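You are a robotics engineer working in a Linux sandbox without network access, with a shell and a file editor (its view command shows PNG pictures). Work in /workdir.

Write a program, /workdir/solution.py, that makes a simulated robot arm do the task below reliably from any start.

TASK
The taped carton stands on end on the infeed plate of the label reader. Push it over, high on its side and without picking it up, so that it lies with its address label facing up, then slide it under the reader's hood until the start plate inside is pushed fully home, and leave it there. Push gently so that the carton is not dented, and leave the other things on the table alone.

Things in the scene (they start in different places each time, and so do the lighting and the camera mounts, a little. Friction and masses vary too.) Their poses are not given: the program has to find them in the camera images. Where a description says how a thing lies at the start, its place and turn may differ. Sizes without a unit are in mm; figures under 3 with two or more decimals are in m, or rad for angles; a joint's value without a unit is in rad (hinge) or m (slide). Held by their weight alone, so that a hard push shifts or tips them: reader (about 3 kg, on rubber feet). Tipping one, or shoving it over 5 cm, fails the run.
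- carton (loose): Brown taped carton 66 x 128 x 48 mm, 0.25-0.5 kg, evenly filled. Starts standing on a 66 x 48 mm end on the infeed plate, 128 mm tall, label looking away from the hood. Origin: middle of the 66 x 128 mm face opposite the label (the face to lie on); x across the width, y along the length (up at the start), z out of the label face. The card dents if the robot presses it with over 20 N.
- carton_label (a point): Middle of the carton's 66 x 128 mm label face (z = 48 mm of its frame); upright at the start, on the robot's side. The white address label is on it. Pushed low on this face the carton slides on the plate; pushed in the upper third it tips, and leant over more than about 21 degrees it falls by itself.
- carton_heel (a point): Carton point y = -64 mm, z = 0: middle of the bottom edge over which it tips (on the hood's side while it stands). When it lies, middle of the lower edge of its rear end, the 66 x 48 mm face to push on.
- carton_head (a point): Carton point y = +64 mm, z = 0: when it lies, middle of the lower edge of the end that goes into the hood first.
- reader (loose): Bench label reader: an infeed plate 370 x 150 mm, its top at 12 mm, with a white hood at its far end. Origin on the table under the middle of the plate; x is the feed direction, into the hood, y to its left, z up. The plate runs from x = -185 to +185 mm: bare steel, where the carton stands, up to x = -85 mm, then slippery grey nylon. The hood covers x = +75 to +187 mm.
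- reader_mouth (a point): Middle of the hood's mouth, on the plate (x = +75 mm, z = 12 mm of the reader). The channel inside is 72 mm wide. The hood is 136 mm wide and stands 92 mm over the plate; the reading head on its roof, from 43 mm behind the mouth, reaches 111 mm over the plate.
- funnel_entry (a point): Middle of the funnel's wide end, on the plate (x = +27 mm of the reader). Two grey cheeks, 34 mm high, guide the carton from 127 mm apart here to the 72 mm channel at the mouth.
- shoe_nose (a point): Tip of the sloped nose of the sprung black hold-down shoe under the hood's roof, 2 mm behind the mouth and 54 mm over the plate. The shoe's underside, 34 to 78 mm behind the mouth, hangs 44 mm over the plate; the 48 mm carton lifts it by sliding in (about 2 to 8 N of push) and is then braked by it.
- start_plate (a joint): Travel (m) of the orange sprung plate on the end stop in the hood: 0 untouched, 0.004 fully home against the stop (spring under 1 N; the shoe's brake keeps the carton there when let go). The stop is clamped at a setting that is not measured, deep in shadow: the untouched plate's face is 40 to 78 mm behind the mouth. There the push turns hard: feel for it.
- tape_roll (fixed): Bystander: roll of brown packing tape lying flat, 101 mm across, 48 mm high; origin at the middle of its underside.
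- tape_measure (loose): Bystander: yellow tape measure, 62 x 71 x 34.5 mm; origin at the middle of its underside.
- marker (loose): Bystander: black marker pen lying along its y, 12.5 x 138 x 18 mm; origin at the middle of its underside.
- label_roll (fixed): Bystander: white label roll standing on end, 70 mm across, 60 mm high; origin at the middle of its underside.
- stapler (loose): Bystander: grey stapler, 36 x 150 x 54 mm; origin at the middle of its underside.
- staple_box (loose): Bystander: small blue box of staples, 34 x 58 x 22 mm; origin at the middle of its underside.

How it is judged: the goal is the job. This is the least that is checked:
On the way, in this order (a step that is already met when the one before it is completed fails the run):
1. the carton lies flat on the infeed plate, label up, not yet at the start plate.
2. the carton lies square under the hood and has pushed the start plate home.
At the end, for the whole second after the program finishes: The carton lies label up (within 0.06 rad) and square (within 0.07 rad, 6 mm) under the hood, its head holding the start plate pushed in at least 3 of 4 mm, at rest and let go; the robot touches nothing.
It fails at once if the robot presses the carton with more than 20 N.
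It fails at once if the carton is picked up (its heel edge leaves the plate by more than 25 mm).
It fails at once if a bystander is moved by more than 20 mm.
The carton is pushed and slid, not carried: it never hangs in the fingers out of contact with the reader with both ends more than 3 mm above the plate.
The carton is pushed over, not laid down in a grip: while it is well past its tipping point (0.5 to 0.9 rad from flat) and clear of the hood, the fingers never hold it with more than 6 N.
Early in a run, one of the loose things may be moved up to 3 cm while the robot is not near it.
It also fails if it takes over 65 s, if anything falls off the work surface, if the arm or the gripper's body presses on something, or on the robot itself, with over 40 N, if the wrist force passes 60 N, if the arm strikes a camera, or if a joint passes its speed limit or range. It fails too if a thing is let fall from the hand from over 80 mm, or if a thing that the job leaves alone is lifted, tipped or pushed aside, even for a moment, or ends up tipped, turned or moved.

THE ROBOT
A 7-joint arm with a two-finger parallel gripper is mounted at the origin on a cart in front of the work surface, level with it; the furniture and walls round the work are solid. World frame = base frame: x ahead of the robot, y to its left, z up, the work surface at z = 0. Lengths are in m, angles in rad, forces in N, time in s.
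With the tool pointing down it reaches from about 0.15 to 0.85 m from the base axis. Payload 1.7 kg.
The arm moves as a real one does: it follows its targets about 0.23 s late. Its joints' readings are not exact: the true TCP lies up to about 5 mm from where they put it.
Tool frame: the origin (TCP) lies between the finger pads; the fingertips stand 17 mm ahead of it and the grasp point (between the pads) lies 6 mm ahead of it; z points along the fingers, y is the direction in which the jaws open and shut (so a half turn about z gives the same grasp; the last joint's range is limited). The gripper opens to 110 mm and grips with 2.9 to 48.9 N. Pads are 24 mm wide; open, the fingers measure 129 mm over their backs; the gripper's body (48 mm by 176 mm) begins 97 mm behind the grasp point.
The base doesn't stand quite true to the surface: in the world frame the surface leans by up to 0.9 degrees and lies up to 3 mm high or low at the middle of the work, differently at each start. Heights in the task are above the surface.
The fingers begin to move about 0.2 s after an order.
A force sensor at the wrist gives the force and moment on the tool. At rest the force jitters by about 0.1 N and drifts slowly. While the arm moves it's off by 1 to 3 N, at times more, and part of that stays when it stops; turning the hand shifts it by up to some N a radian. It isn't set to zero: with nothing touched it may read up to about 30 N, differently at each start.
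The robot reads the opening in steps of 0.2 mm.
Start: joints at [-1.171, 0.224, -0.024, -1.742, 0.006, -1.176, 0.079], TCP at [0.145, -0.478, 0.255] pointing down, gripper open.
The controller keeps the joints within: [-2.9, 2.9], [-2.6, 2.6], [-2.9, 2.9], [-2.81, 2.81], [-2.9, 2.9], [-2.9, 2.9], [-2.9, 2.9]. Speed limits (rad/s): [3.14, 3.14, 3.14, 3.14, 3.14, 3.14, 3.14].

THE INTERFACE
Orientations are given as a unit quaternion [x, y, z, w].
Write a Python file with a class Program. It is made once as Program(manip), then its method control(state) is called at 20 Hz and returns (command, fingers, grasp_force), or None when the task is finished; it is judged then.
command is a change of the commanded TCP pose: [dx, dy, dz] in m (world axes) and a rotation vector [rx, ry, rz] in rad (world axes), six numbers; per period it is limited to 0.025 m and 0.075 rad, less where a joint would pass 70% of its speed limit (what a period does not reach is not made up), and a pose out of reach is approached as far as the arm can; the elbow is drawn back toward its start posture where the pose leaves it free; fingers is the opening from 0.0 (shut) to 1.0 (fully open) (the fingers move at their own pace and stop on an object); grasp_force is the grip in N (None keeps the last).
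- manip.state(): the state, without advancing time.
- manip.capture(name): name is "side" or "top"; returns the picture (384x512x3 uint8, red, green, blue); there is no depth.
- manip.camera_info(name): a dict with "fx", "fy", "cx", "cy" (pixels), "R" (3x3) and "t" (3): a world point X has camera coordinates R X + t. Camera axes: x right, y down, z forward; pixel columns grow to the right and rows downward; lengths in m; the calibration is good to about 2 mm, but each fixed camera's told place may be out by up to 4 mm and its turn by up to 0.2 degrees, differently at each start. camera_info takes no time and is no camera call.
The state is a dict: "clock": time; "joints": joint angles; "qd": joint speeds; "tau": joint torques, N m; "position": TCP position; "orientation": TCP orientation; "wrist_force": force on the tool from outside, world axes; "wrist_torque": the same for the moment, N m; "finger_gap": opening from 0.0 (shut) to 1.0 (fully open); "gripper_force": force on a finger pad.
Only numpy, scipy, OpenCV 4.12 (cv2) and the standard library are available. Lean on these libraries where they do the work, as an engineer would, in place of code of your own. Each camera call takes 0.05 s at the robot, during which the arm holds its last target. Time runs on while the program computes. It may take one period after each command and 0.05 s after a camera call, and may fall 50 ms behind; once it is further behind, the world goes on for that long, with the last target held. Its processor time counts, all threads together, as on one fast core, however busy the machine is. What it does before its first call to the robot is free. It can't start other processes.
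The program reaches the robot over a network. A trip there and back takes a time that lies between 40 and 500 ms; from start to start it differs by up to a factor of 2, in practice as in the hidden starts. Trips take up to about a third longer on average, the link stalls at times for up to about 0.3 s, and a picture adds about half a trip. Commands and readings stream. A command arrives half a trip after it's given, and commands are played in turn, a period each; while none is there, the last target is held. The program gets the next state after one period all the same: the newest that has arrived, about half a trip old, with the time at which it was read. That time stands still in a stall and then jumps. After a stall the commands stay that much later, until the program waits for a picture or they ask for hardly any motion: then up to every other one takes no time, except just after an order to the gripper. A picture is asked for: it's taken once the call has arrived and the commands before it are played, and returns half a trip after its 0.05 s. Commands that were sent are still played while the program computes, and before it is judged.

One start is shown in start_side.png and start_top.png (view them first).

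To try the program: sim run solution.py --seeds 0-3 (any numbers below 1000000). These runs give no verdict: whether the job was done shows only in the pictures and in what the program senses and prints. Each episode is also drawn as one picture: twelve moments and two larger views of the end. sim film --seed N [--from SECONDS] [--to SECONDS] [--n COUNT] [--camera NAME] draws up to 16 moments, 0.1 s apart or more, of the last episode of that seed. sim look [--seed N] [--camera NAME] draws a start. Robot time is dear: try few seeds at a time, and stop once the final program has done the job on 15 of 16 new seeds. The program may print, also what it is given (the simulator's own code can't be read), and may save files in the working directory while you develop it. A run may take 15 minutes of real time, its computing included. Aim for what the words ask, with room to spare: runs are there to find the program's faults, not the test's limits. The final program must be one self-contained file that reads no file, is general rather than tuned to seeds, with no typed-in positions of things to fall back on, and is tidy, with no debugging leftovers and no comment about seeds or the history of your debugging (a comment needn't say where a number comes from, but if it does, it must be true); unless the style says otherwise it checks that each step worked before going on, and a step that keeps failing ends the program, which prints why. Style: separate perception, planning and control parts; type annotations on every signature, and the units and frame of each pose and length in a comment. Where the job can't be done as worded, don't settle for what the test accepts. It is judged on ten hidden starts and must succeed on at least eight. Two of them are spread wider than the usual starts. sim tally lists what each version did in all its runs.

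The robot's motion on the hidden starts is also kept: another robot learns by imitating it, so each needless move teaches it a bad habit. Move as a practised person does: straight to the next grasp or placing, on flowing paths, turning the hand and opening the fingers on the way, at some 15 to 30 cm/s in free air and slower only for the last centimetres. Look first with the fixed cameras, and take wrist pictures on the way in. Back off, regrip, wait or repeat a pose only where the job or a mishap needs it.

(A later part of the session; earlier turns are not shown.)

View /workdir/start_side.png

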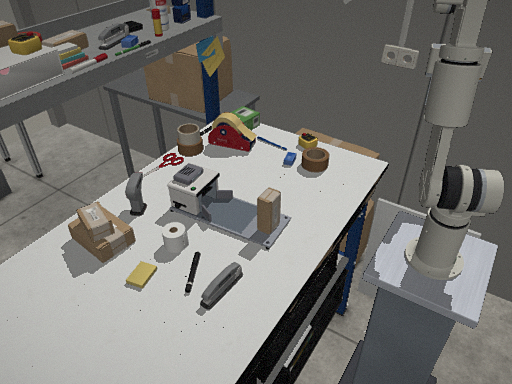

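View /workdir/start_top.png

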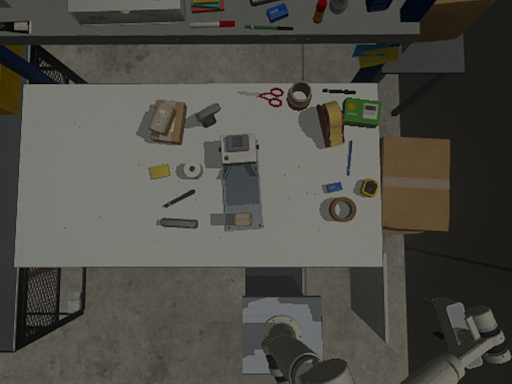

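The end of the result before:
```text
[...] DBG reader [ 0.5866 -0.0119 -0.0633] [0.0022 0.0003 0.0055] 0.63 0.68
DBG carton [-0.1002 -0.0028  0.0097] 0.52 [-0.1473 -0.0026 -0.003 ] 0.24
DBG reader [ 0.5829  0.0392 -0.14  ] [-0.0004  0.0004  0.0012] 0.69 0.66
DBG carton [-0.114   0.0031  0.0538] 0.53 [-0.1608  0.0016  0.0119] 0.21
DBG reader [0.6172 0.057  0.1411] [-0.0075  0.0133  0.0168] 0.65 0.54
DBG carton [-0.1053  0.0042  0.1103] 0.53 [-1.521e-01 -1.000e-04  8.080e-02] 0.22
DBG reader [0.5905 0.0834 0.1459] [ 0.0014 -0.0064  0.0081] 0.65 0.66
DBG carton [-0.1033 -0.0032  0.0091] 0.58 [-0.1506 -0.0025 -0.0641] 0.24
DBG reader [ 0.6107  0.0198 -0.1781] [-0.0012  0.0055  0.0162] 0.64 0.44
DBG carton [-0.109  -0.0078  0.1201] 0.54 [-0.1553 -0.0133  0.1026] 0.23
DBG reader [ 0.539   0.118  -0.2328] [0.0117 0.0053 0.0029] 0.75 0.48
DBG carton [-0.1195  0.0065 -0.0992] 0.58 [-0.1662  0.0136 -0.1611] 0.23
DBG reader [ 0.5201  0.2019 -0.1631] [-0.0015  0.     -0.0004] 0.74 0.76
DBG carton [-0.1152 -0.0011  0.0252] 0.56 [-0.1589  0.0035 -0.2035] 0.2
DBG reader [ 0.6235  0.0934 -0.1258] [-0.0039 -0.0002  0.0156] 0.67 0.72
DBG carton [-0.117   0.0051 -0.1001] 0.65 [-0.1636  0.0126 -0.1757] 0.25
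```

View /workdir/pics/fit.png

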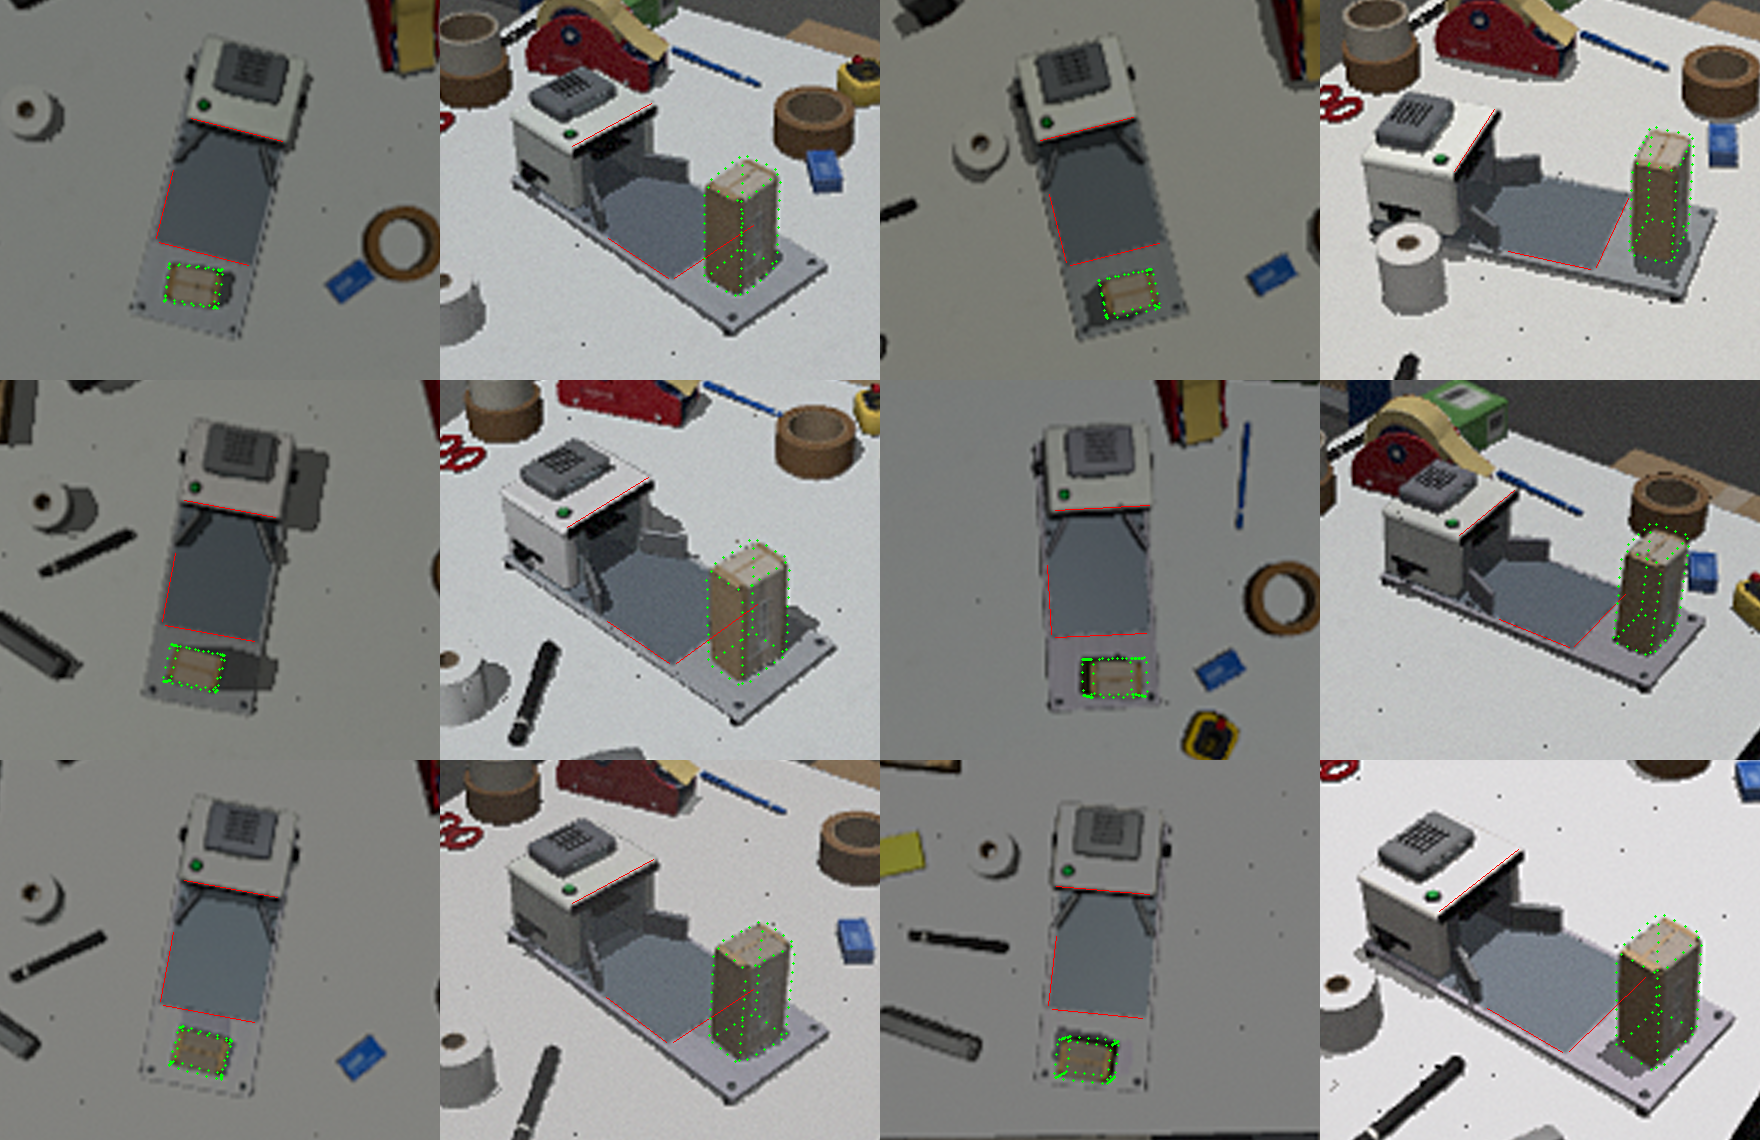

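```bash
cd /workdir; cat > p_rest.py <<'E'
# ------------------------------------------------------------------ planning
# A "hand pose" is (x, y, z [m, world] of the point midway between the fingertips' leading
# edges, heading [rad, world], forward lean of the fingers [rad]). A path has one per period.

PERIOD = 0.05  # [s]
FINGER_EDGE = np.array([0.012, 0.0, 0.017])  # that point [m, tool frame]
FINGER_OPENING = 0.026 / 0.110  # two fingertips, spread, keep the carton from slewing
LEAN = 0.25  # [rad] only the fingertips touch, and the hand's body stays clear of the hood
TIP_HEIGHT = 0.107  # [m over the plate] in the standing carton's upper third
TIP_ANGLE = 0.53  # [rad] well past the carton's balance point
SLIDE_HEIGHT = 0.025  # [m over the plate] middle of the lying carton's end
STAND_OFF = 0.060  # [m] from the standing carton while checking whether it has been moved
NEAR = 0.012  # [m] from a face, the hand is down to its pushing speed
FREE_SPEED, TIP_SPEED, SLIDE_SPEED, FEEL_SPEED = 0.28, 0.06, 0.08, 0.008  # [m/s]
ACCELERATION = 0.6  # [m/s^2]


def hand_poses(frame: Array, points: Array) -> Array:
    """Hand poses at points (n, 3) [m] of a frame (planar pose, world), facing along its x."""
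    world = place(frame, np.asarray(points, float))
    return np.hstack([world, np.tile([frame[2], LEAN], (len(world), 1))])


def curve(controls: Sequence[Array]) -> Array:
    """Closely spaced hand poses on the Bezier curve with these control poses."""
    return BPoly(np.asarray(controls)[:, None], [0.0, 1.0])(np.linspace(0.0, 1.0, 100))


def timed(*legs: tuple[Array, float]) -> Array:
    """A path from rest to rest through legs of (hand poses, top speed [m/s])."""
    poses = np.vstack([leg for leg, _ in legs])
    speeds = np.concatenate([np.full(len(leg), speed) for leg, speed in legs])
    # A turn counts as travel on a 0.2 m lever, which bounds its rate too.
    steps = np.linalg.norm(np.diff(poses, axis=0) * [1, 1, 1, 0.2, 0.2], axis=1)
    along = np.append(0.0, np.cumsum(steps))
    speeds[[0, -1]] = 0.0
    speeds = np.sqrt(np.min(speeds ** 2 + 2 * ACCELERATION * np.abs(along[:, None] - along), axis=1))
    times = np.append(0.0, np.cumsum(2 * steps / np.maximum(speeds[1:] + speeds[:-1], 1e-6)))
    ticks = np.arange(PERIOD, times[-1] + PERIOD, PERIOD)
    return np.stack([np.interp(ticks, times, column) for column in poses.T], axis=1)


def plan_approach(hand: Array, scene: Scene) -> Array:
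    """Sweep in to behind the standing carton, turning on the way."""
    x, z = -CARTON_DEPTH - STAND_OFF, PLATE_Z + TIP_HEIGHT
    lead_in, end = hand_poses(compose(scene.reader, scene.carton), [(x - 0.06, 0, z + 0.04), (x, 0, z)])
    return timed((curve([hand, lead_in, end]), FREE_SPEED))


def plan_tip(hand: Array, scene: Scene) -> Array:
    """Close in on the label face, follow its arc round the heel, and draw back as the carton falls."""
    frame = compose(scene.reader, scene.carton)
    z = PLATE_Z + TIP_HEIGHT
    lead_in, near = hand_poses(frame, [(-CARTON_DEPTH - 2 * NEAR, 0, z), (-CARTON_DEPTH - NEAR, 0, z)])
    turns = Rotation.from_rotvec(np.outer(np.linspace(0.0, TIP_ANGLE, 30), [0, 1, 0]))
    arc = hand_poses(frame, turns.apply([-CARTON_DEPTH, 0, TIP_HEIGHT]) + [0, 0, PLATE_Z])
    back = hand_poses(frame, [(-0.03, 0, z + 0.01), (-0.04, 0, z - 0.01)])
    return np.vstack([timed((curve([hand, lead_in, near]), FREE_SPEED),
                            (curve([near, arc[0]]), TIP_SPEED), (arc, TIP_SPEED)),
                      timed((curve([arc[-1], *back]), FREE_SPEED))])


def plan_slide(hand: Array, scene: Scene) -> Array:
    """Swoop down behind the lying carton, steer it onto the channel's axis and on past the deepest stop."""
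    frame = compose(scene.reader, scene.carton)
    z = PLATE_Z + SLIDE_HEIGHT
    swoop = hand_poses(frame, [(-0.045, 0, z + 0.02), (-0.04, 0, z), (-NEAR, 0, z)])
    touch = hand_poses(frame, [(0, 0, z), (0.015, 0, z)])
    heel_xs = np.array([MOUTH_X - 0.02, MOUTH_X, HOME_X[0] - 0.012, HOME_X[1] + 0.015]) - CARTON_LENGTH
    lead_in, mouth, feel, end = hand_poses(scene.reader, grid(heel_xs, [0.0], [z]))
    return timed((curve([hand, *swoop]), FREE_SPEED), (curve([swoop[-1], touch[0]]), 0.04),
                 (curve([*touch, lead_in, mouth]), SLIDE_SPEED), (curve([mouth, feel]), 0.03),
                 (curve([feel, end]), FEEL_SPEED))


def plan_withdrawal(hand: Array) -> Array:
    """Back off the carton's end and rise."""
    frame = hand[[0, 1, 3]]
    return timed((curve([hand, *hand_poses(frame, [(-0.04, 0, hand[2]), (-0.07, 0, hand[2] + 0.06)])]),
                  FREE_SPEED))


# ------------------------------------------------------------------- control

Command = tuple[Array, float, Optional[float]]  # TCP step [m, rad; world axes], opening, grip [N]
Steps = Generator[Command, None, Any]
GRIP = 20.0


def tool_pose(hand: Array) -> tuple[Array, Rotation]:
    """The TCP's position [m, world] and orientation for a hand pose."""
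    rotation = Rotation.from_euler("ZYX", [hand[3], -hand[4], np.pi])
    return hand[:3] - rotation.apply(FINGER_EDGE), rotation


def hand_pose(state: dict[str, Any]) -> Array:
    """The hand pose that the robot reports."""
    rotation = Rotation.from_quat(state["orientation"])
    heading, pitch, _ = rotation.as_euler("ZYX")
    return np.append(state["position"] + rotation.apply(FINGER_EDGE), [heading, -pitch])


class Program:
    def __init__(self, manip: Any) -> None:
        self.manip = manip
        self.steps = self.job()
        self.log=[]; self.looks=[]; self.tag=0

    def control(self, state: dict[str, Any]) -> Optional[Command]:
        self.state = state
        try:
            c = next(self.steps, None)
        except StepFailed as e:
            print(e); c=None
        self.log.append(np.r_[state['clock'],self.tag,self.hand,hand_pose(state),state['wrist_force'],state['wrist_torque'],state['joints'],state['finger_gap']])
        if c is None:
            import pickle,os,time
            n='/workdir/data/r%d_%d'%(time.time()%100000,os.getpid()); print(n)
            np.save(n,np.array(self.log))
            for k,l in enumerate(self.looks): pickle.dump(l,open(n+'_%d.pkl'%k,'wb'))
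        return c

    def look(self) -> Scene:
        d={}
        for n in ('side','top'): d[n]=self.manip.capture(n); d[n+'_info']=self.manip.camera_info(n)
        self.looks.append(d); self.tag+=1
        return perceive(Picture(d['top'],d['top_info']),Picture(d['side'],d['side_info']))

    def step_to(self, hand):
        p0,r0=tool_pose(self.hand); p1,r1=tool_pose(hand); self.hand=hand
        return np.r_[p1-p0,(r1*r0.inv()).as_rotvec()], FINGER_OPENING, GRIP

    def job(self):
        self.hand=hand_pose(self.state)
        scene=self.look()
        for h in plan_approach(self.hand,scene): yield self.step_to(h)
        scene=self.look()
        for h in plan_tip(self.hand,scene): yield self.step_to(h)
        for _ in range(4): yield self.step_to(self.hand)
        scene=self.look()
        if not scene.lying: raise StepFailed('not lying')
        f0=self.state['wrist_force'].copy(); ax=np.array([np.cos(scene.reader[2]),np.sin(scene.reader[2]),0])
        self.looks[-1]['scene']=(scene.reader,scene.carton)
        for h in plan_slide(self.hand,scene):
            if (f0-self.state['wrist_force'])@ax>12: break
            yield self.step_to(h)
        for _ in range(14): yield self.step_to(self.hand)
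        for h in plan_withdrawal(self.hand): yield self.step_to(h)
        for _ in range(4): yield self.step_to(self.hand)
        self.look()
E
cat p_head.py p_perc.py p_rest.py > dev.py; sim run dev.py --seeds 0-1
```

```text
seed 0: ran (20.02 s, 0.67 s of it while the program computed)
  peaks (forces smoothed over 0.04 s; joint_speed as a share of its limit): {'wrist_N': 27.98, 'joint_speed': 0.19}
  printed:
    DBG reader [ 0.5944  0.039  -0.2439] [-0.007   0.0075  0.0111] 0.72 0.63
    DBG carton [-0.1056  0.0086  0.1208] 0.66 [-0.1515  0.0014  0.0971] 0.25
    DBG reader [ 0.5944  0.0389 -0.2445] [-0.007   0.0077  0.0124] 0.72 0.63
    DBG carton [-0.1053  0.008   0.0907] 0.65 [-0.1514  0.0032  0.0267] 0.24
    DBG reader [ 0.5922  0.0401 -0.2499] [-0.005   0.0065  0.0168] 0.6 0.62
    DBG carton [-0.0524  0.0113  0.1447] 0.37 [-0.1012  0.0079  0.028 ] 0.6
    DBG reader [ 0.5942  0.0396 -0.2483] [-0.0069  0.007   0.0156] 0.56 0.67
    DBG carton [-0.0873 -0.0105  0.2648] 0.09 [ 0.0246 -0.0012 -0.0317] 0.36
    /workdir/data/r13069_1153
seed 1: ran (19.84 s, 0.64 s of it while the program computed)
  peaks (forces smoothed over 0.04 s; joint_speed as a share of its limit): {'wrist_N': 22.89, 'joint_speed': 0.17}
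  printed:
    DBG reader [0.6082 0.0835 0.2216] [ 0.0012 -0.0064  0.016 ] 0.7 0.62
    DBG carton [-0.1145 -0.0026 -0.0333] 0.59 [-0.1616 -0.0033 -0.0437] 0.24
    DBG reader [0.6078 0.0835 0.2215] [ 0.0016 -0.0064  0.0155] 0.71 0.63
    DBG carton [-0.1144 -0.0026 -0.033 ] 0.6 [-0.1614 -0.0035 -0.0423] 0.24
    DBG reader [0.6083 0.0834 0.2212] [ 0.0013 -0.0061  0.017 ] 0.69 0.57
    DBG carton [-0.0565 -0.0028 -0.1902] 0.37 [-0.109  -0.0023 -0.0145] 0.61
    DBG reader [0.6077 0.0841 0.2173] [ 0.0016 -0.007   0.0194] 0.58 0.54
    DBG carton [-0.0924 -0.0309 -0.21  ] 0.1 [ 0.0204  0.0017 -0.0087] 0.31
    the carton is neither standing nor lying flat on the plate
    /workdir/data/r13067_1154
seed 0 drawn, picture: /workdir/pics/film_16_0.png
seed 1 drawn, picture: /workdir/pics/film_16_1.png
2 run
```

View /workdir/pics/film_16_0.png

```bash
cd /workdir; python3 -c "import matplotlib" ; cat > lg.py <<'E'
import numpy as np,pickle,sys,glob
np.set_printoptions(suppress=True,linewidth=200,precision=1)
n=sys.argv[1];L=np.load(n+'.npy')
r,c=[d for d in (pickle.load(open(f,'rb')) for f in sorted(glob.glob(n+'_*.pkl'))) if 'scene' in d][0]['scene']
R=np.array([[np.cos(r[2]),np.sin(r[2]),0],[-np.sin(r[2]),np.cos(r[2]),0],[0,0,1]]);o=np.r_[r[:2],0]
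f0=L[0,12:15]
for k,l in enumerate(L):
    if k%int(sys.argv[2])==0 or k>len(L)-int(sys.argv[3]): print('%.2f'%l[0],int(l[1]),R@(l[2:5]-o)*1e3,R@(l[7:10]-o)*1e3,'F',R@(l[12:15]-f0),'%.3f'%(l[10]-l[5]))
E
python3 lg.py data/r13069_1153 3 60;python3 lg.py data/r13067_1154 4 60 | tail -100
```

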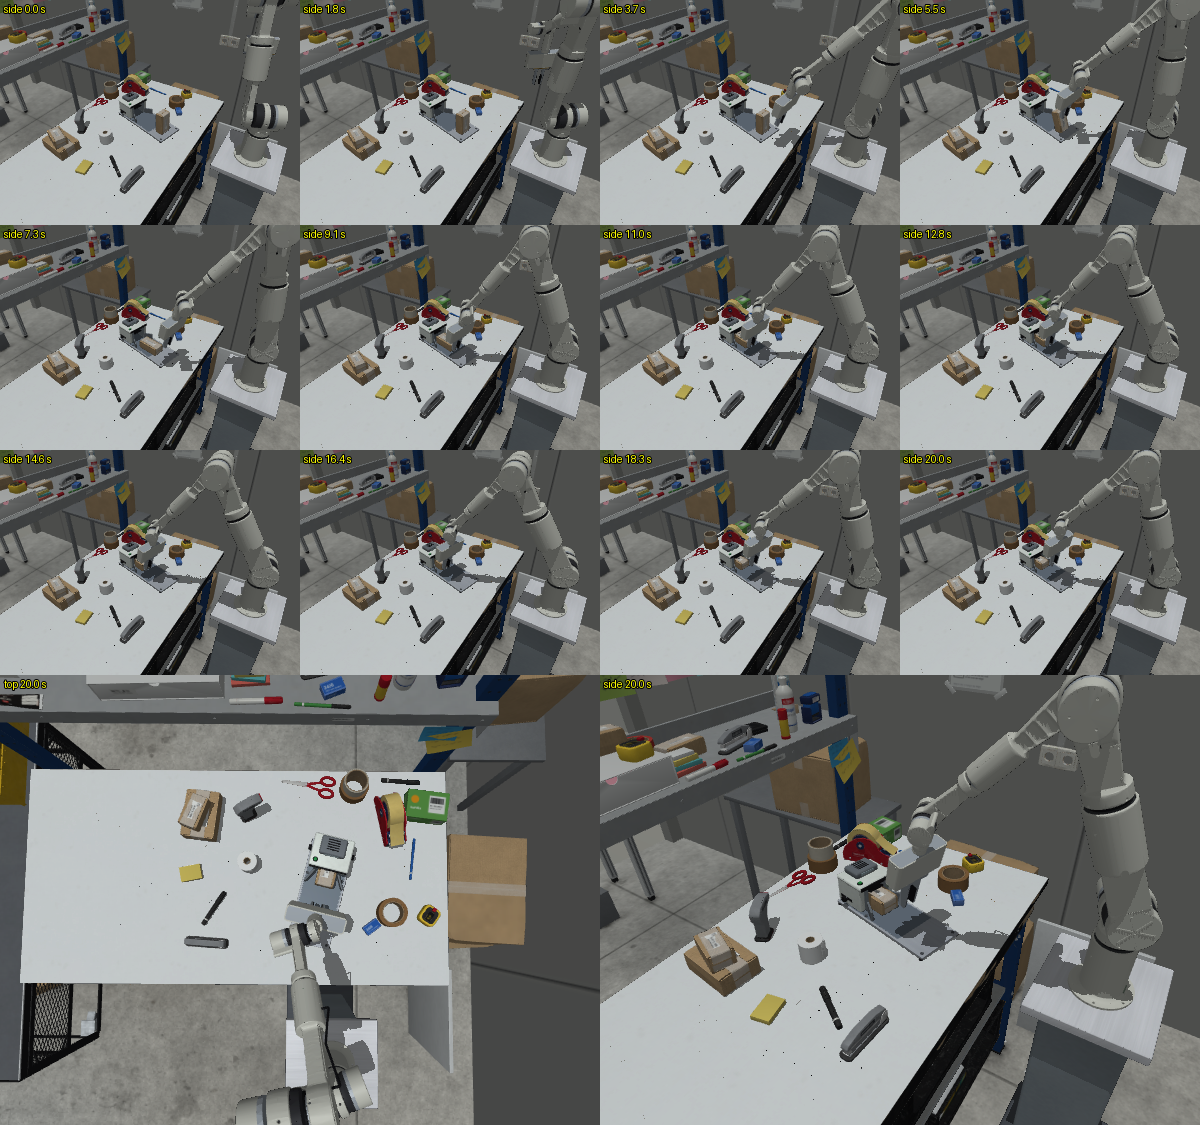

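```text
0.00 1 [-299.4 -619.9  237.5] [-299.5 -622.8  237.9] F [0. 0. 0.] -0.006
0.66 1 [-299.  -611.1  236.4] [-299.6 -622.8  237.9] F [-0.1 -0.  -0. ] -0.022
0.80 1 [-297.9 -588.6  233.4] [-299.7 -621.4  237.6] F [-0.2 -0.1  0. ] -0.062
0.95 1 [-296.1 -553.8  228.8] [-299.7 -614.9  236.9] F [-0.2 -1.  -0.2] -0.117
1.08 1 [-294.  -515.   223.6] [-298.5 -602.1  235.5] F [-0.4 -0.3  0.1] -0.165
1.25 1 [-291.7 -476.2  218.3] [-296.6 -572.4  231.9] F [-0.5 -0.6  0. ] -0.183
1.40 1 [-289.2 -437.4  212.8] [-294.3 -536.9  227.5] F [-0.5  0.9 -0.5] -0.190
1.56 1 [-286.5 -398.7  207.3] [-291.8 -496.8  222.3] F [-1.1  0.1 -0. ] -0.187
1.70 1 [-283.6 -360.   201.5] [-289.7 -460.7  217.4] F [-0.6 -0.3 -0.2] -0.190
1.85 1 [-280.5 -321.3  195.6] [-287.  -421.9  211.9] F [-0.  -0.2 -0.5] -0.190
2.00 1 [-277.  -282.7  189.5] [-284.2 -383.2  206.2] F [-0.6 -0.4 -0.1] -0.189
2.15 1 [-273.1 -244.1  183.2] [-281.1 -344.5  200.3] F [-1.3  0.2 -0.6] -0.189
2.30 1 [-268.7 -205.6  176.5] [-277.6 -306.   194.2] F [-1.1  0.4  0.3] -0.188
2.44 1 [-263.7 -167.3  169.4] [-274.1 -269.8  188.4] F [-1.   0.3 -0.9] -0.191
2.61 1 [-257.8 -129.1  161.8] [-269.5 -227.3  181.1] F [-0.9 -0.7 -0.6] -0.182
2.75 1 [-250.7  -91.2  153.3] [-264.9 -191.4  174.6] F [-0.8  0.2 -1.1] -0.185
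2.90 1 [-241.4  -54.   143.6] [-259.4 -153.3  167.8] F [-0.6 -0.8 -0. ] -0.183
3.05 1 [-229.9  -24.   133. ] [-252.9 -115.9  159.9] F [-0.9 -1.2  0.3] -0.166
3.20 1 [-218.2   -8.6  123.8] [-244.7  -79.1  151.1] F [-1.3 -1.  -0.2] -0.123
3.36 1 [-211.8   -5.8  119.3] [-235.2  -45.1  139.7] F [-1.3 -1.2 -0.7] -0.062
4.08 2 [-208.5   -5.2  119. ] [-211.5   -6.3  119.9] F [-1.4 -0.7 -0.2] 0.002
4.22 2 [-193.1   -2.7  119. ] [-211.3   -6.1  119.8] F [-1.2 -0.6 -0.2] 0.015
4.37 2 [-171.1    0.5  119. ] [-208.2   -5.5  119.9] F [-2.  -0.9 -0.8] 0.026
4.51 2 [-159.9    1.8  119. ] [-198.4   -3.7  119.9] F [-1.5 -0.9 -0.5] 0.020
4.67 2 [-151.     2.6  119.3] [-180.1   -0.4  119.8] F [-1.  -1.1 -0.8] 0.009
4.83 2 [-142.6    3.4  122.6] [-165.5    1.2  119.4] F [-1.1 -0.7 -0.8] 0.001
4.97 2 [-134.1    4.2  125.3] [-155.5    2.   119.8] F [-1.2 -1.  -0.8] 0.000
5.12 2 [-125.3    5.1  127.3] [-146.9    2.6  122.1] F [-3.  -1.2  1.1] 0.001
5.27 2 [-116.5    5.9  128.6] [-138.     3.5  124.9] F [-1.6 -1.7  0.8] 0.001
5.42 2 [-107.5    6.8  129.2] [-129.3    4.4  126.9] F [-1.8 -1.  -0.4] 0.000
5.57 2 [-98.6   7.6 129.1] [-120.5    5.4  128.5] F [-1.5 -1.2 -0.1] 0.000
5.72 2 [-91.9   8.2 128.6] [-111.5    6.3  129.5] F [-0.9 -1.  -0.3] 0.000
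5.88 2 [-94.2   8.  128.6] [-102.2    7.1  129.6] F [-0.9 -0.9 -0.1] -0.000
6.02 2 [-109.9    6.5  127.6] [-95.3   7.7 129.3] F [-1.1 -0.4 -0.3] -0.000
6.17 2 [-133.2    4.3  120.2] [-94.5   7.6 129. ] F [-0.8 -0.4 -0.1] -0.001
6.31 2 [-142.8    3.4  110.6] [-103.2    7.2  128.1] F [-0.9 -1.  -0.2] -0.000
6.47 2 [-143.7    3.3  109. ] [-123.5    5.3  123.3] F [-1.8 -1.  -0.1] -0.001
6.62 2 [-143.7    3.3  109. ] [-137.1    3.8  115.5] F [-1.6 -0.5 -0.7] 0.001
7.28 3 [-144.     3.7  102.5] [-143.4    3.   109.7] F [-1.1 -0.5 -0.4] 0.008
7.42 3 [-144.2    4.9   82.8] [-143.4    3.1  109.3] F [-1.3 -0.6 -0.3] 0.031
7.57 3 [-139.3    6.4   52.1] [-143.3    3.5  105.2] F [-0.9 -0.4  0.1] 0.051
7.72 3 [-122.1    7.3   37.8] [-143.1    4.4   90.9] F [-1.3 -0.4  0.1] 0.042
7.88 3 [-111.9    7.6   37. ] [-139.8    5.4   65. ] F [-0.9  0.4  0.3] 0.019
8.03 3 [-105.9    7.7   37. ] [-130.6    5.3   45.1] F [-1.3 -0.6 -1.2] 0.008
8.17 3 [-99.6   7.9  37. ] [-119.     7.3   39.3] F [-1.4 -0.7 -0.3] 0.005
8.32 3 [-88.2   6.4  37. ] [-110.1    7.9   38.4] F [-1.3 -0.8 -0.1] 0.008
8.47 3 [-76.7   3.5  37. ] [-102.8    7.9   38.2] F [-1.6 -0.8 -0.3] 0.017
8.62 3 [-65.1   1.   37. ] [-93.2   7.1  37.9] F [-3.2 -0.9  1. ] 0.021
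8.78 3 [-54.1   0.   37. ] [-81.8   4.7  37.8] F [-2.2  0.   1.5] 0.016
8.93 3 [-49.4   0.   37. ] [-70.4   2.1  37.7] F [-3.5 -0.4  2.3] 0.008
9.07 3 [-44.9  -0.   37. ] [-59.5   0.3  37.6] F [-3.  -0.8  1.9] 0.002
9.22 3 [-40.4  -0.   37. ] [-52.4  -0.3  37.5] F [-3.3 -0.7  1.8] 0.000
9.38 3 [-35.9  -0.   37. ] [-47.3  -0.4  37.5] F [-3.  -0.4  1.8] 0.000
9.52 3 [-31.4   0.   37. ] [-42.9  -0.3  37.5] F [-3.2 -0.7  1.3] 0.000
9.67 3 [-26.9   0.   37. ] [-38.4  -0.3  37.6] F [-3.1 -1.1  1.6] 0.000
9.83 3 [-22.4   0.   37. ] [-34.3  -0.3  37.5] F [-3.1 -0.7  1.7] 0.000
9.98 3 [-20.3   0.   37. ] [-29.9  -0.3  37.6] F [-5.  -0.6  2.5] -0.000
10.12 3 [-19.1  -0.   37. ] [-27.   -0.4  37.3] F [-8.2 -0.2  6.2] 0.000
10.28 3 [-17.9   0.   37. ] [-23.4  -0.5  37.3] F [-8.6 -0.8  6.8] 0.000
10.42 3 [-16.7   0.   37. ] [-21.3  -0.9  37.3] F [-8.7  0.1  6.7] -0.001
10.57 3 [-15.5   0.   37. ] [-19.8  -1.1  37.3] F [-9.1  0.   6.9] -0.001
10.72 3 [-14.3   0.   37. ] [-18.6  -1.3  37.3] F [-9.1 -0.2  7. ] -0.001
10.88 3 [-13.1   0.   37. ] [-17.4  -1.3  37.3] F [-9.4 -0.1  7.5] -0.001
11.03 3 [-11.9   0.   37. ] [-16.3  -1.3  37.3] F [-9.4 -0.1  7.4] -0.002
11.18 3 [-10.7   0.   37. ] [-14.5  -1.4  37.4] F [-7.3 -0.5  4.4] -0.002
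11.33 3 [-9.5  0.  37. ] [-13.2  -1.4  37.4] F [-7.4 -0.5  4.8] -0.002
11.47 3 [-8.3  0.  37. ] [-12.1  -1.4  37.4] F [-7.2 -0.4  4.5] -0.002
11.62 3 [-7.1  0.  37. ] [-10.9  -1.4  37.4] F [-7.3 -0.5  5.2] -0.002
11.77 3 [-5.9  0.  37. ] [-9.8 -1.5 37.4] F [-7.2 -0.6  5.1] -0.002
11.93 3 [-4.7 -0.  37. ] [-8.5 -1.5 37.4] F [-7.1 -0.5  5.2] -0.002
12.07 3 [-3.5  0.  37. ] [-7.3 -1.5 37.4] F [-7.1 -0.3  5. ] -0.002
12.22 3 [-2.3  0.  37. ] [-6.2 -1.5 37.4] F [-7.2 -0.4  5.1] -0.002
12.36 3 [-1.1  0.  37. ] [-5.1 -1.5 37.3] F [-7.2 -0.2  5. ] -0.002
12.53 3 [ 0.1 -0.  37. ] [-3.7 -1.4 37.4] F [-7.2 -0.   5.3] -0.002
12.68 3 [ 1.3  0.  37. ] [-2.5 -1.5 37.4] F [-7.2 -0.3  5.1] -0.002
12.82 3 [ 2.5  0.  37. ] [-1.3 -1.4 37.4] F [-7.  -0.1  5.2] -0.002
12.97 3 [ 3.7  0.  37. ] [-0.1 -1.5 37.4] F [-7.  -0.4  5.3] -0.002
13.12 3 [ 4.9  0.  37. ] [ 1.  -1.5 37.4] F [-7.1 -0.4  5.4] -0.002
13.28 3 [ 6.1  0.  37. ] [ 2.2 -1.4 37.4] F [-7.2 -0.6  5. ] -0.002
13.43 3 [ 7.3 -0.  37. ] [ 3.4 -1.3 37.4] F [-7.4 -0.5  5.4] -0.002
13.58 3 [ 8.5  0.  37. ] [ 4.6 -1.3 37.4] F [-7.4 -0.7  5.4] -0.001
13.73 3 [ 9.7  0.  37. ] [ 5.7 -1.1 37.4] F [-7.2 -0.8  5.4] -0.001
13.88 3 [10.9  0.  37. ] [ 6.8 -0.9 37.4] F [-7.3 -0.9  5.3] -0.001
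14.03 3 [12.1  0.  37. ] [ 7.8 -0.8 37.3] F [-7.4 -1.   5.3] -0.000
14.18 3 [13.3  0.  37. ] [ 9.  -0.7 37.4] F [-7.4 -0.7  5.3] -0.000
14.32 3 [14.5  0.  37. ] [10.2 -0.6 37.3] F [-7.2 -0.8  5.2] -0.000
14.47 3 [15.7  0.  37. ] [11.4 -0.6 37.3] F [-7.1 -1.   5.3] -0.000
14.62 3 [16.9  0.  37. ] [12.6 -0.6 37.4] F [-7.2 -1.   5.3] -0.000
14.78 3 [18.1 -0.  37. ] [13.9 -0.6 37.3] F [-7.2 -0.8  5.3] -0.000
14.93 3 [19.3  0.  37. ] [15.  -0.6 37.3] F [-6.9 -1.   5. ] -0.000
15.07 3 [20.5  0.  37. ] [16.3 -0.6 37.4] F [-7.2 -0.9  5.3] -0.000
15.22 3 [21.7 -0.  37. ] [17.4 -0.5 37.4] F [-7.2 -0.9  5.2] -0.000
15.26 3 [22.1  0.  37. ] [17.7 -0.5 37.4] F [-7.3 -1.   5.3] -0.000
15.33 3 [22.5 -0.  37. ] [18.3 -0.5 37.4] F [-7.2 -0.8  5.2] -0.000
15.38 3 [22.9  0.  37. ] [18.7 -0.5 37.4] F [-7.1 -1.   5.2] -0.000
15.42 3 [23.3  0.  37. ] [19.  -0.6 37.4] F [-7.5 -1.1  5.3] -0.000
15.47 3 [23.7  0.  37. ] [19.5 -0.5 37.4] F [-7.2 -1.   5.1] -0.000
15.53 3 [24.1  0.  37. ] [19.9 -0.6 37.4] F [-7.4 -1.   5.1] -0.000
15.57 3 [24.5 -0.  37. ] [20.2 -0.5 37.4] F [-7.2 -1.1  5.4] -0.000
15.63 3 [24.9 -0.  37. ] [20.7 -0.5 37.4] F [-7.4 -0.8  5.6] 0.000
15.68 3 [25.3 -0.  37. ] [20.9 -0.5 37.4] F [-7.3 -0.8  5.8] -0.000
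15.72 3 [25.7 -0.  37. ] [21.3 -0.5 37.4] F [-7.4 -0.8  5.8] -0.000
15.78 3 [26.1 -0.  37. ] [21.7 -0.5 37.4] F [-7.7 -0.7  5.6] -0.000
15.82 3 [26.5 -0.  37. ] [22.1 -0.5 37.4] F [-7.8 -0.7  5.7] -0.000
15.87 3 [26.9  0.  37. ] [22.4 -0.6 37.4] F [-7.9 -0.6  5.8] -0.000
15.93 3 [27.3  0.  37. ] [22.8 -0.5 37.3] F [-8.  -0.6  5.7] -0.000
15.98 3 [27.7  0.  37. ] [23.3 -0.5 37.3] F [-8.  -0.4  6. ] -0.000
16.02 3 [28.1  0.  37. ] [23.6 -0.6 37.3] F [-8.  -0.8  6.2] -0.000
16.07 3 [28.5  0.  37. ] [23.9 -0.6 37.4] F [-8.  -0.7  6. ] -0.000
16.13 3 [28.9  0.  37. ] [24.4 -0.6 37.3] F [-8.3 -0.6  6.1] -0.000
16.18 3 [29.3  0.  37. ] [24.7 -0.7 37.3] F [-9.6 -0.3  7.4] -0.000
16.23 3 [29.7  0.  37. ] [24.8 -0.7 37.3] F [-10.5  -0.2   8.3] -0.001
16.28 3 [30.1  0.  37. ] [25.  -0.7 37.3] F [-12.   -0.1   9.4] -0.000
16.31 3 [30.5  0.  37. ] [25.  -0.8 37.3] F [-12.4  -0.3  10. ] -0.000
16.37 3 [30.5  0.  37. ] [25.1 -0.8 37.2] F [-13.7  -0.1  11.2] -0.000
16.40 3 [30.5  0.  37. ] [25.2 -0.8 37.2] F [-14.6  -0.1  11.7] -0.001
16.40 3 [30.5  0.  37. ] [25.2 -0.8 37.2] F [-14.6  -0.1  11.7] -0.001
16.52 3 [30.5  0.  37. ] [25.5 -1.  37.2] F [-17.2   0.6  14.3] -0.000
16.57 3 [30.5  0.  37. ] [25.6 -1.  37.1] F [-18.3   0.6  15.2] -0.001
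16.62 3 [30.5  0.  37. ] [25.6 -1.  37.1] F [-19.3   0.7  16.2] -0.001
16.68 3 [30.5  0.  37. ] [25.7 -1.  37.1] F [-20.1   0.6  17.1] -0.000
16.73 3 [30.5  0.  37. ] [25.7 -1.  37. ] F [-20.6   0.4  17.7] -0.000
16.77 3 [30.5  0.  37. ] [25.8 -1.  37.1] F [-20.8   0.1  17.9] -0.000
16.82 3 [30.5  0.  37. ] [25.7 -1.  37.1] F [-20.8  -0.3  18. ] -0.000
16.88 3 [30.5  0.  37. ] [25.7 -1.  37. ] F [-20.9  -0.4  18.2] -0.000
16.93 3 [30.5  0.  37. ] [25.8 -1.  37. ] F [-20.8  -0.8  18.4] -0.000
16.98 3 [30.5  0.  37. ] [25.8 -1.  37. ] F [-20.9  -1.1  18.5] -0.000
17.02 3 [30.5  0.  37. ] [25.7 -0.9 37. ] F [-20.9  -1.4  18.7] 0.000
17.07 3 [29.8  0.  37. ] [25.7 -0.9 37. ] F [-21.2  -0.7  18.7] -0.000
17.12 3 [27.5 -0.  37.1] [25.8 -1.  37. ] F [-21.2  -0.8  18.9] -0.000
17.17 3 [23.8  0.  37.4] [25.8 -1.  37.1] F [-21.4  -0.7  19. ] -0.000
17.22 3 [18.6  0.  38.4] [25.7 -1.  37. ] F [-21.4  -0.5  19. ] -0.000
17.27 3 [12.2  0.  40.4] [25.8 -1.  37. ] F [-21.5  -0.2  18.9] -0.000
17.32 3 [ 4.7  0.  43.8] [25.8 -1.  37. ] F [-21.2   0.2  18.5] -0.001
17.38 3 [-3.4  0.  49.2] [25.7 -1.  37. ] F [-18.7  -0.2  17.2] -0.001
17.43 3 [-11.9  -0.   56.6] [25.6 -1.  37.1] F [-12.8  -0.9  10.6] -0.001
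17.48 3 [-19.5  -0.   65. ] [25.1 -0.9 37.5] F [-3.7 -1.   1.2] -0.002
17.52 3 [-25.4   0.   73. ] [23.4 -0.9 38.1] F [-0.5 -0.3 -1.2] -0.003
17.57 3 [-30.  -0.  80.] [19.3 -1.1 39.3] F [-0.7 -0.2 -1.4] -0.003
17.62 3 [-33.5   0.   85.9] [13.1 -1.2 41.5] F [-0.8 -0.1 -1.6] -0.003
17.68 3 [-36.2   0.   90.6] [ 6.2 -1.1 45.2] F [-1.4 -0.1 -1.1] -0.002
17.73 3 [-38.   0.  94.] [-2.3 -0.9 51.5] F [-1.7 -0.4 -1. ] -0.001
17.77 3 [-39.   0.  96.] [-8.1 -0.7 56.8] F [-1.5 -0.4 -0.9] -0.001
17.82 3 [-39.4   0.   96.9] [-14.4  -0.4  63.7] F [-0.9 -0.5 -0.3] -0.001
17.88 3 [-39.5   0.   97. ] [-19.8  -0.2  70.7] F [-1.1 -0.1 -0.7] -0.000
17.93 3 [-39.5   0.   97. ] [-24.5   0.   77.1] F [-1.4 -0.1  0.1] -0.000
17.98 3 [-39.5   0.   97. ] [-28.3   0.2  82.8] F [-1.8 -0.3  0.4] -0.000
18.02 3 [-39.5   0.   97. ] [-31.4   0.2  87.5] F [-1.4 -0.6 -0. ] -0.000
18.07 3 [-39.5   0.   97. ] [-33.7   0.2  91. ] F [-1.3 -0.1  0.2] -0.000
18.12 4 [-39.5   0.   97. ] [-35.2   0.2  93.1] F [-1.1 -0.4 -0.2] -0.000
6.33 2 [-154.6   -1.3  109.3] [-116.    -2.9  127.6] F [ 0.7  1.2 -0.1] 0.000
6.53 2 [-154.7   -1.3  109. ] [-141.7   -2.2  119.6] F [0.2 1.3 0.2] -0.000
7.36 3 [-154.6   -1.3  102.2] [-154.6   -1.6  109.3] F [0.4 1.  0.4] -0.003
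7.53 3 [-152.7   -1.6   72.4] [-154.5   -1.6  108.9] F [0.4 1.1 0.3] -0.011
7.75 3 [-135.5   -2.    39.6] [-153.6   -1.7   97.3] F [0.  0.5 1.5] -0.014
7.95 3 [-119.6   -2.2   37. ] [-149.9   -1.8   67.6] F [0.7 1.1 0.7] -0.007
8.15 3 [-111.6   -2.3   37. ] [-136.5   -2.    42.5] F [ 0.5  0.9 -0.1] -0.003
8.33 3 [-99.6  -2.2  37. ] [-121.8   -2.5   38.3] F [0.2 1.  0.2] -0.001
8.55 3 [-83.6  -1.3  37. ] [-111.    -2.7   37.9] F [-0.   1.5  0.3] -0.007
8.74 3 [-67.7  -0.4  37. ] [-99.   -2.5  37.5] F [-1.1  0.9  1. ] -0.010
8.96 3 [-53.4  -0.   37. ] [-82.   -1.5  37.4] F [-1.2  1.3  0.9] -0.007
9.16 3 [-47.3   0.   37. ] [-66.7  -0.7  37.3] F [-0.8  1.   1.3] -0.002
9.35 3 [-41.3   0.   37. ] [-54.8  -0.4  37.2] F [-0.8  1.1  1. ] -0.000
9.56 3 [-35.3   0.   37. ] [-47.5  -0.3  37.2] F [-0.4  1.3  0.7] -0.000
9.75 3 [-29.3   0.   37. ] [-41.4  -0.3  37.2] F [-0.7  1.3  0.6] -0.000
9.93 3 [-23.3   0.   37. ] [-35.8  -0.3  37.2] F [-0.5  1.3 -0.2] -0.000
10.15 3 [-20.1   0.   37. ] [-30.3  -0.4  36.9] F [-4.4  1.3  4. ] -0.000
10.34 3 [-18.5   0.   37. ] [-24.5  -0.5  36.9] F [-3.6  0.9  1.8] -0.000
10.55 3 [-16.9   0.   37. ] [-20.9  -0.3  37. ] F [-3.9  1.1  1.3] -0.000
10.75 3 [-15.3   0.   37. ] [-19.   -0.3  37. ] F [-3.8  1.2  0.6] -0.000
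10.95 3 [-13.7   0.   37. ] [-17.   -0.2  37.1] F [-1.8  1.3 -0.6] 0.000
11.15 3 [-12.1  -0.   37. ] [-15.1  -0.2  37.3] F [-2.   1.1 -1.6] 0.000
11.34 3 [-10.5   0.   37. ] [-13.7  -0.2  37.2] F [-2.2  1.2 -1.4] 0.000
11.55 3 [-8.9 -0.  37. ] [-12.1  -0.3  37.2] F [-2.   1.  -1.3] 0.000
11.75 3 [-7.3  0.  37. ] [-10.5  -0.3  37.3] F [-2.   1.1 -1.5] -0.000
11.95 3 [-5.7  0.  37. ] [-8.9 -0.3 37.3] F [-2.2  0.9 -1.5] 0.000
12.15 3 [-4.1  0.  37. ] [-7.3 -0.3 37.3] F [-2.1  1.  -1.7] -0.000
12.35 3 [-2.5  0.  37. ] [-5.7 -0.3 37.2] F [-2.   0.9 -1.6] -0.000
12.55 3 [-0.9 -0.  37. ] [-4.2 -0.3 37.2] F [-2.1  1.1 -1.3] 0.000
12.74 3 [ 0.7 -0.  37. ] [-2.6 -0.3 37.2] F [-2.4  1.1 -1.2] 0.000
12.95 3 [ 2.3  0.  37. ] [-0.9 -0.3 37.3] F [-2.2  1.4 -1.3] 0.000
13.15 3 [ 3.9  0.  37. ] [ 0.7 -0.3 37.2] F [-2.2  1.2 -1.6] -0.000
13.35 3 [ 5.5  0.  37. ] [ 2.3 -0.3 37.2] F [-1.9  1.2 -1.6] -0.000
13.56 3 [ 7.1  0.  37. ] [ 3.9 -0.3 37.2] F [-2.   1.2 -1.5] 0.000
13.74 3 [ 8.7  0.  37. ] [ 5.4 -0.2 37.3] F [-1.9  1.1 -1.7] 0.000
13.94 3 [10.3  0.  37. ] [ 7.  -0.3 37.2] F [-2.   1.3 -2.2] 0.000
14.15 3 [11.9 -0.  37. ] [ 8.7 -0.3 37.2] F [-1.9  1.2 -1.9] 0.000
14.35 3 [13.5 -0.  37. ] [10.3 -0.3 37.3] F [-2.1  1.2 -1.8] 0.000
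14.55 3 [15.1 -0.  37. ] [11.9 -0.3 37.3] F [-2.2  1.4 -2.1] 0.000
14.75 3 [16.7  0.  37. ] [13.5 -0.3 37.2] F [-1.9  1.1 -2. ] 0.000
14.96 3 [18.3  0.  37. ] [15.1 -0.3 37.2] F [-2.1  1.3 -2.1] 0.000
15.00 3 [18.7  0.  37. ] [15.5 -0.2 37.3] F [-2.   1.1 -1.9] 0.000
15.05 3 [19.1  0.  37. ] [15.9 -0.3 37.3] F [-2.2  1.4 -2. ] -0.000
15.10 3 [19.5 -0.  37. ] [16.3 -0.3 37.3] F [-2.2  0.8 -1.8] -0.000
15.15 3 [19.9  0.  37. ] [16.6 -0.3 37.2] F [-2.3  1.  -2. ] -0.000
15.20 3 [20.3 -0.  37. ] [17.  -0.2 37.2] F [-2.6  1.  -1.7] -0.000
15.25 3 [20.7 -0.  37. ] [17.4 -0.3 37.2] F [-2.6  1.3 -1.8] -0.000
15.30 3 [21.1  0.  37. ] [17.7 -0.3 37.2] F [-2.8  1.4 -1.9] -0.001
15.35 3 [21.5 -0.  37. ] [18.1 -0.3 37.2] F [-2.5  1.2 -1.6] -0.001
15.38 3 [21.9  0.  37. ] [18.4 -0.4 37.2] F [-2.5  1.  -1.6] -0.001
15.44 3 [22.3 -0.  37. ] [18.9 -0.3 37.2] F [-2.6  1.1 -1.4] -0.001
15.50 3 [22.7 -0.  37. ] [19.3 -0.3 37.2] F [-2.6  1.1 -1.8] -0.001
15.53 3 [23.1 -0.  37. ] [19.5 -0.3 37.2] F [-2.8  1.3 -1.8] -0.001
15.53 3 [23.5  0.  37. ] [19.5 -0.3 37.2] F [-2.8  1.3 -1.8] -0.001
15.65 3 [23.9 -0.  37. ] [20.5 -0.3 37.2] F [-3.   1.3 -2. ] -0.001
15.70 3 [24.3 -0.  37. ] [20.9 -0.4 37.2] F [-3.8  1.2 -1.5] -0.001
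15.75 3 [24.7  0.  37. ] [20.9 -0.4 37.1] F [-4.7  1.8 -0.5] -0.001
15.79 3 [25.1  0.  37. ] [21.  -0.5 37.1] F [-5.2  1.7  0.1] -0.001
15.86 3 [25.5  0.  37. ] [21.1 -0.4 37. ] F [-6.6  2.   1.2] -0.001
15.90 3 [25.9 -0.  37. ] [21.2 -0.5 37. ] F [-7.1  1.9  1.8] -0.001
15.96 3 [26.3 -0.  37. ] [21.4 -0.5 36.9] F [-8.4  2.   3. ] -0.001
16.00 3 [26.7 -0.  37. ] [21.4 -0.5 36.9] F [-9.1  1.9  3.6] -0.001
16.05 3 [27.1 -0.  37. ] [21.5 -0.5 36.9] F [-10.    2.2   4.6] -0.001
16.09 3 [27.5 -0.  37. ] [21.6 -0.5 36.8] F [-10.9   2.1   5.2] -0.001
16.15 3 [27.5 -0.  37. ] [21.7 -0.5 36.8] F [-11.7   2.2   6.5] -0.001
16.20 3 [27.5 -0.  37. ] [21.8 -0.6 36.8] F [-13.1   2.4   7.4] -0.001
16.24 3 [27.5 -0.  37. ] [21.9 -0.5 36.8] F [-13.7   2.5   8.3] -0.001
16.29 3 [27.5 -0.  37. ] [22.  -0.6 36.7] F [-14.5   2.6   9.3] -0.001
16.35 3 [27.5 -0.  37. ] [22.1 -0.6 36.7] F [-15.8   2.5  10.3] -0.001
16.41 3 [27.5 -0.  37. ] [22.2 -0.5 36.7] F [-16.9   2.6  11.5] -0.001
16.45 3 [27.5 -0.  37. ] [22.3 -0.6 36.6] F [-17.3   2.7  12. ] -0.001
16.50 3 [27.5 -0.  37. ] [22.3 -0.5 36.6] F [-17.9   2.7  12.4] -0.001
16.56 3 [27.5 -0.  37. ] [22.3 -0.6 36.6] F [-18.3   2.8  12.5] -0.001
16.60 3 [27.5 -0.  37. ] [22.4 -0.6 36.7] F [-18.4   2.8  12.8] -0.001
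16.65 3 [27.5 -0.  37. ] [22.3 -0.6 36.6] F [-18.5   2.8  13. ] -0.001
16.70 3 [27.5 -0.  37. ] [22.3 -0.6 36.6] F [-18.8   2.9  13. ] -0.001
16.75 3 [27.5 -0.  37. ] [22.3 -0.6 36.6] F [-18.8   2.9  13.3] -0.001
16.79 3 [27.5 -0.  37. ] [22.4 -0.6 36.7] F [-18.8   2.9  13.2] -0.001
16.84 3 [26.7 -0.  37. ] [22.4 -0.6 36.6] F [-18.8   2.7  13.1] -0.001
16.91 3 [24.5 -0.  37.1] [22.4 -0.6 36.6] F [-18.9   2.8  13. ] -0.001
16.95 3 [20.7 -0.  37.4] [22.4 -0.6 36.6] F [-19.    2.7  13.2] -0.001
17.00 3 [15.6 -0.  38.4] [22.4 -0.6 36.7] F [-18.8   2.9  13.3] -0.001
17.05 3 [ 9.1 -0.  40.4] [22.4 -0.6 36.6] F [-18.8   2.8  13.3] -0.001
17.10 3 [ 1.7 -0.  43.8] [22.4 -0.6 36.6] F [-18.8   2.9  13.2] -0.001
17.15 3 [-6.5 -0.  49.2] [22.3 -0.6 36.6] F [-17.7   2.7  13.2] -0.001
17.20 3 [-14.9  -0.   56.6] [22.3 -0.6 36.7] F [-13.7   2.4   8.9] -0.001
17.25 3 [-22.5  -0.   65. ] [22.  -0.5 36.9] F [-7.5  1.8  1.8] -0.000
17.28 3 [-28.5  -0.   73. ] [21.3 -0.4 37.1] F [-2.8  1.2 -2.2] 0.000
17.35 3 [-33.1  -0.   80. ] [19.4 -0.2 39.1] F [ 1.5  0.9 -0.9] 0.002
17.41 3 [-36.6  -0.   85.9] [13.8 -0.1 41.7] F [ 0.8  0.9 -0.5] 0.002
17.45 3 [-39.2  -0.   90.6] [ 8.  -0.1 44.2] F [0.8 1.4 0.1] 0.001
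17.49 3 [-41.   0.  94.] [ 2.  -0.3 47.7] F [ 0.9  0.8 -0.6] 0.001
17.52 3 [-42.  -0.  96.] [-1.7 -0.3 50.3] F [ 0.9  1.2 -0.6] 0.001
17.60 3 [-42.5  -0.   96.9] [-13.2  -0.5  60.9] F [0.  1.3 0.2] 0.001
17.65 3 [-42.5  -0.   97. ] [-19.   -0.5  67.9] F [-0.3  0.8 -0. ] 0.001
17.71 3 [-42.5  -0.   97. ] [-24.7  -0.5  75.8] F [ 0.7  1.8 -0. ] 0.001
17.75 3 [-42.5  -0.   97. ] [-28.1  -0.5  80.7] F [0.2 1.5 0.8] 0.001
17.80 3 [-42.5  -0.   97. ] [-31.6  -0.5  85.6] F [0.1 1.3 0.6] 0.001
17.85 3 [-42.5  -0.   97. ] [-34.5  -0.4  89.5] F [0.7 1.2 0.6] 0.001
17.90 4 [-42.5  -0.   97. ] [-36.8  -0.4  92.3] F [0.6 1.3 0.4] 0.000
Traceback (most recent call last):
  File "<string>", line 1, in <module>
    import matplotlib
ModuleNotFoundError: No module named 'matplotlib'
```

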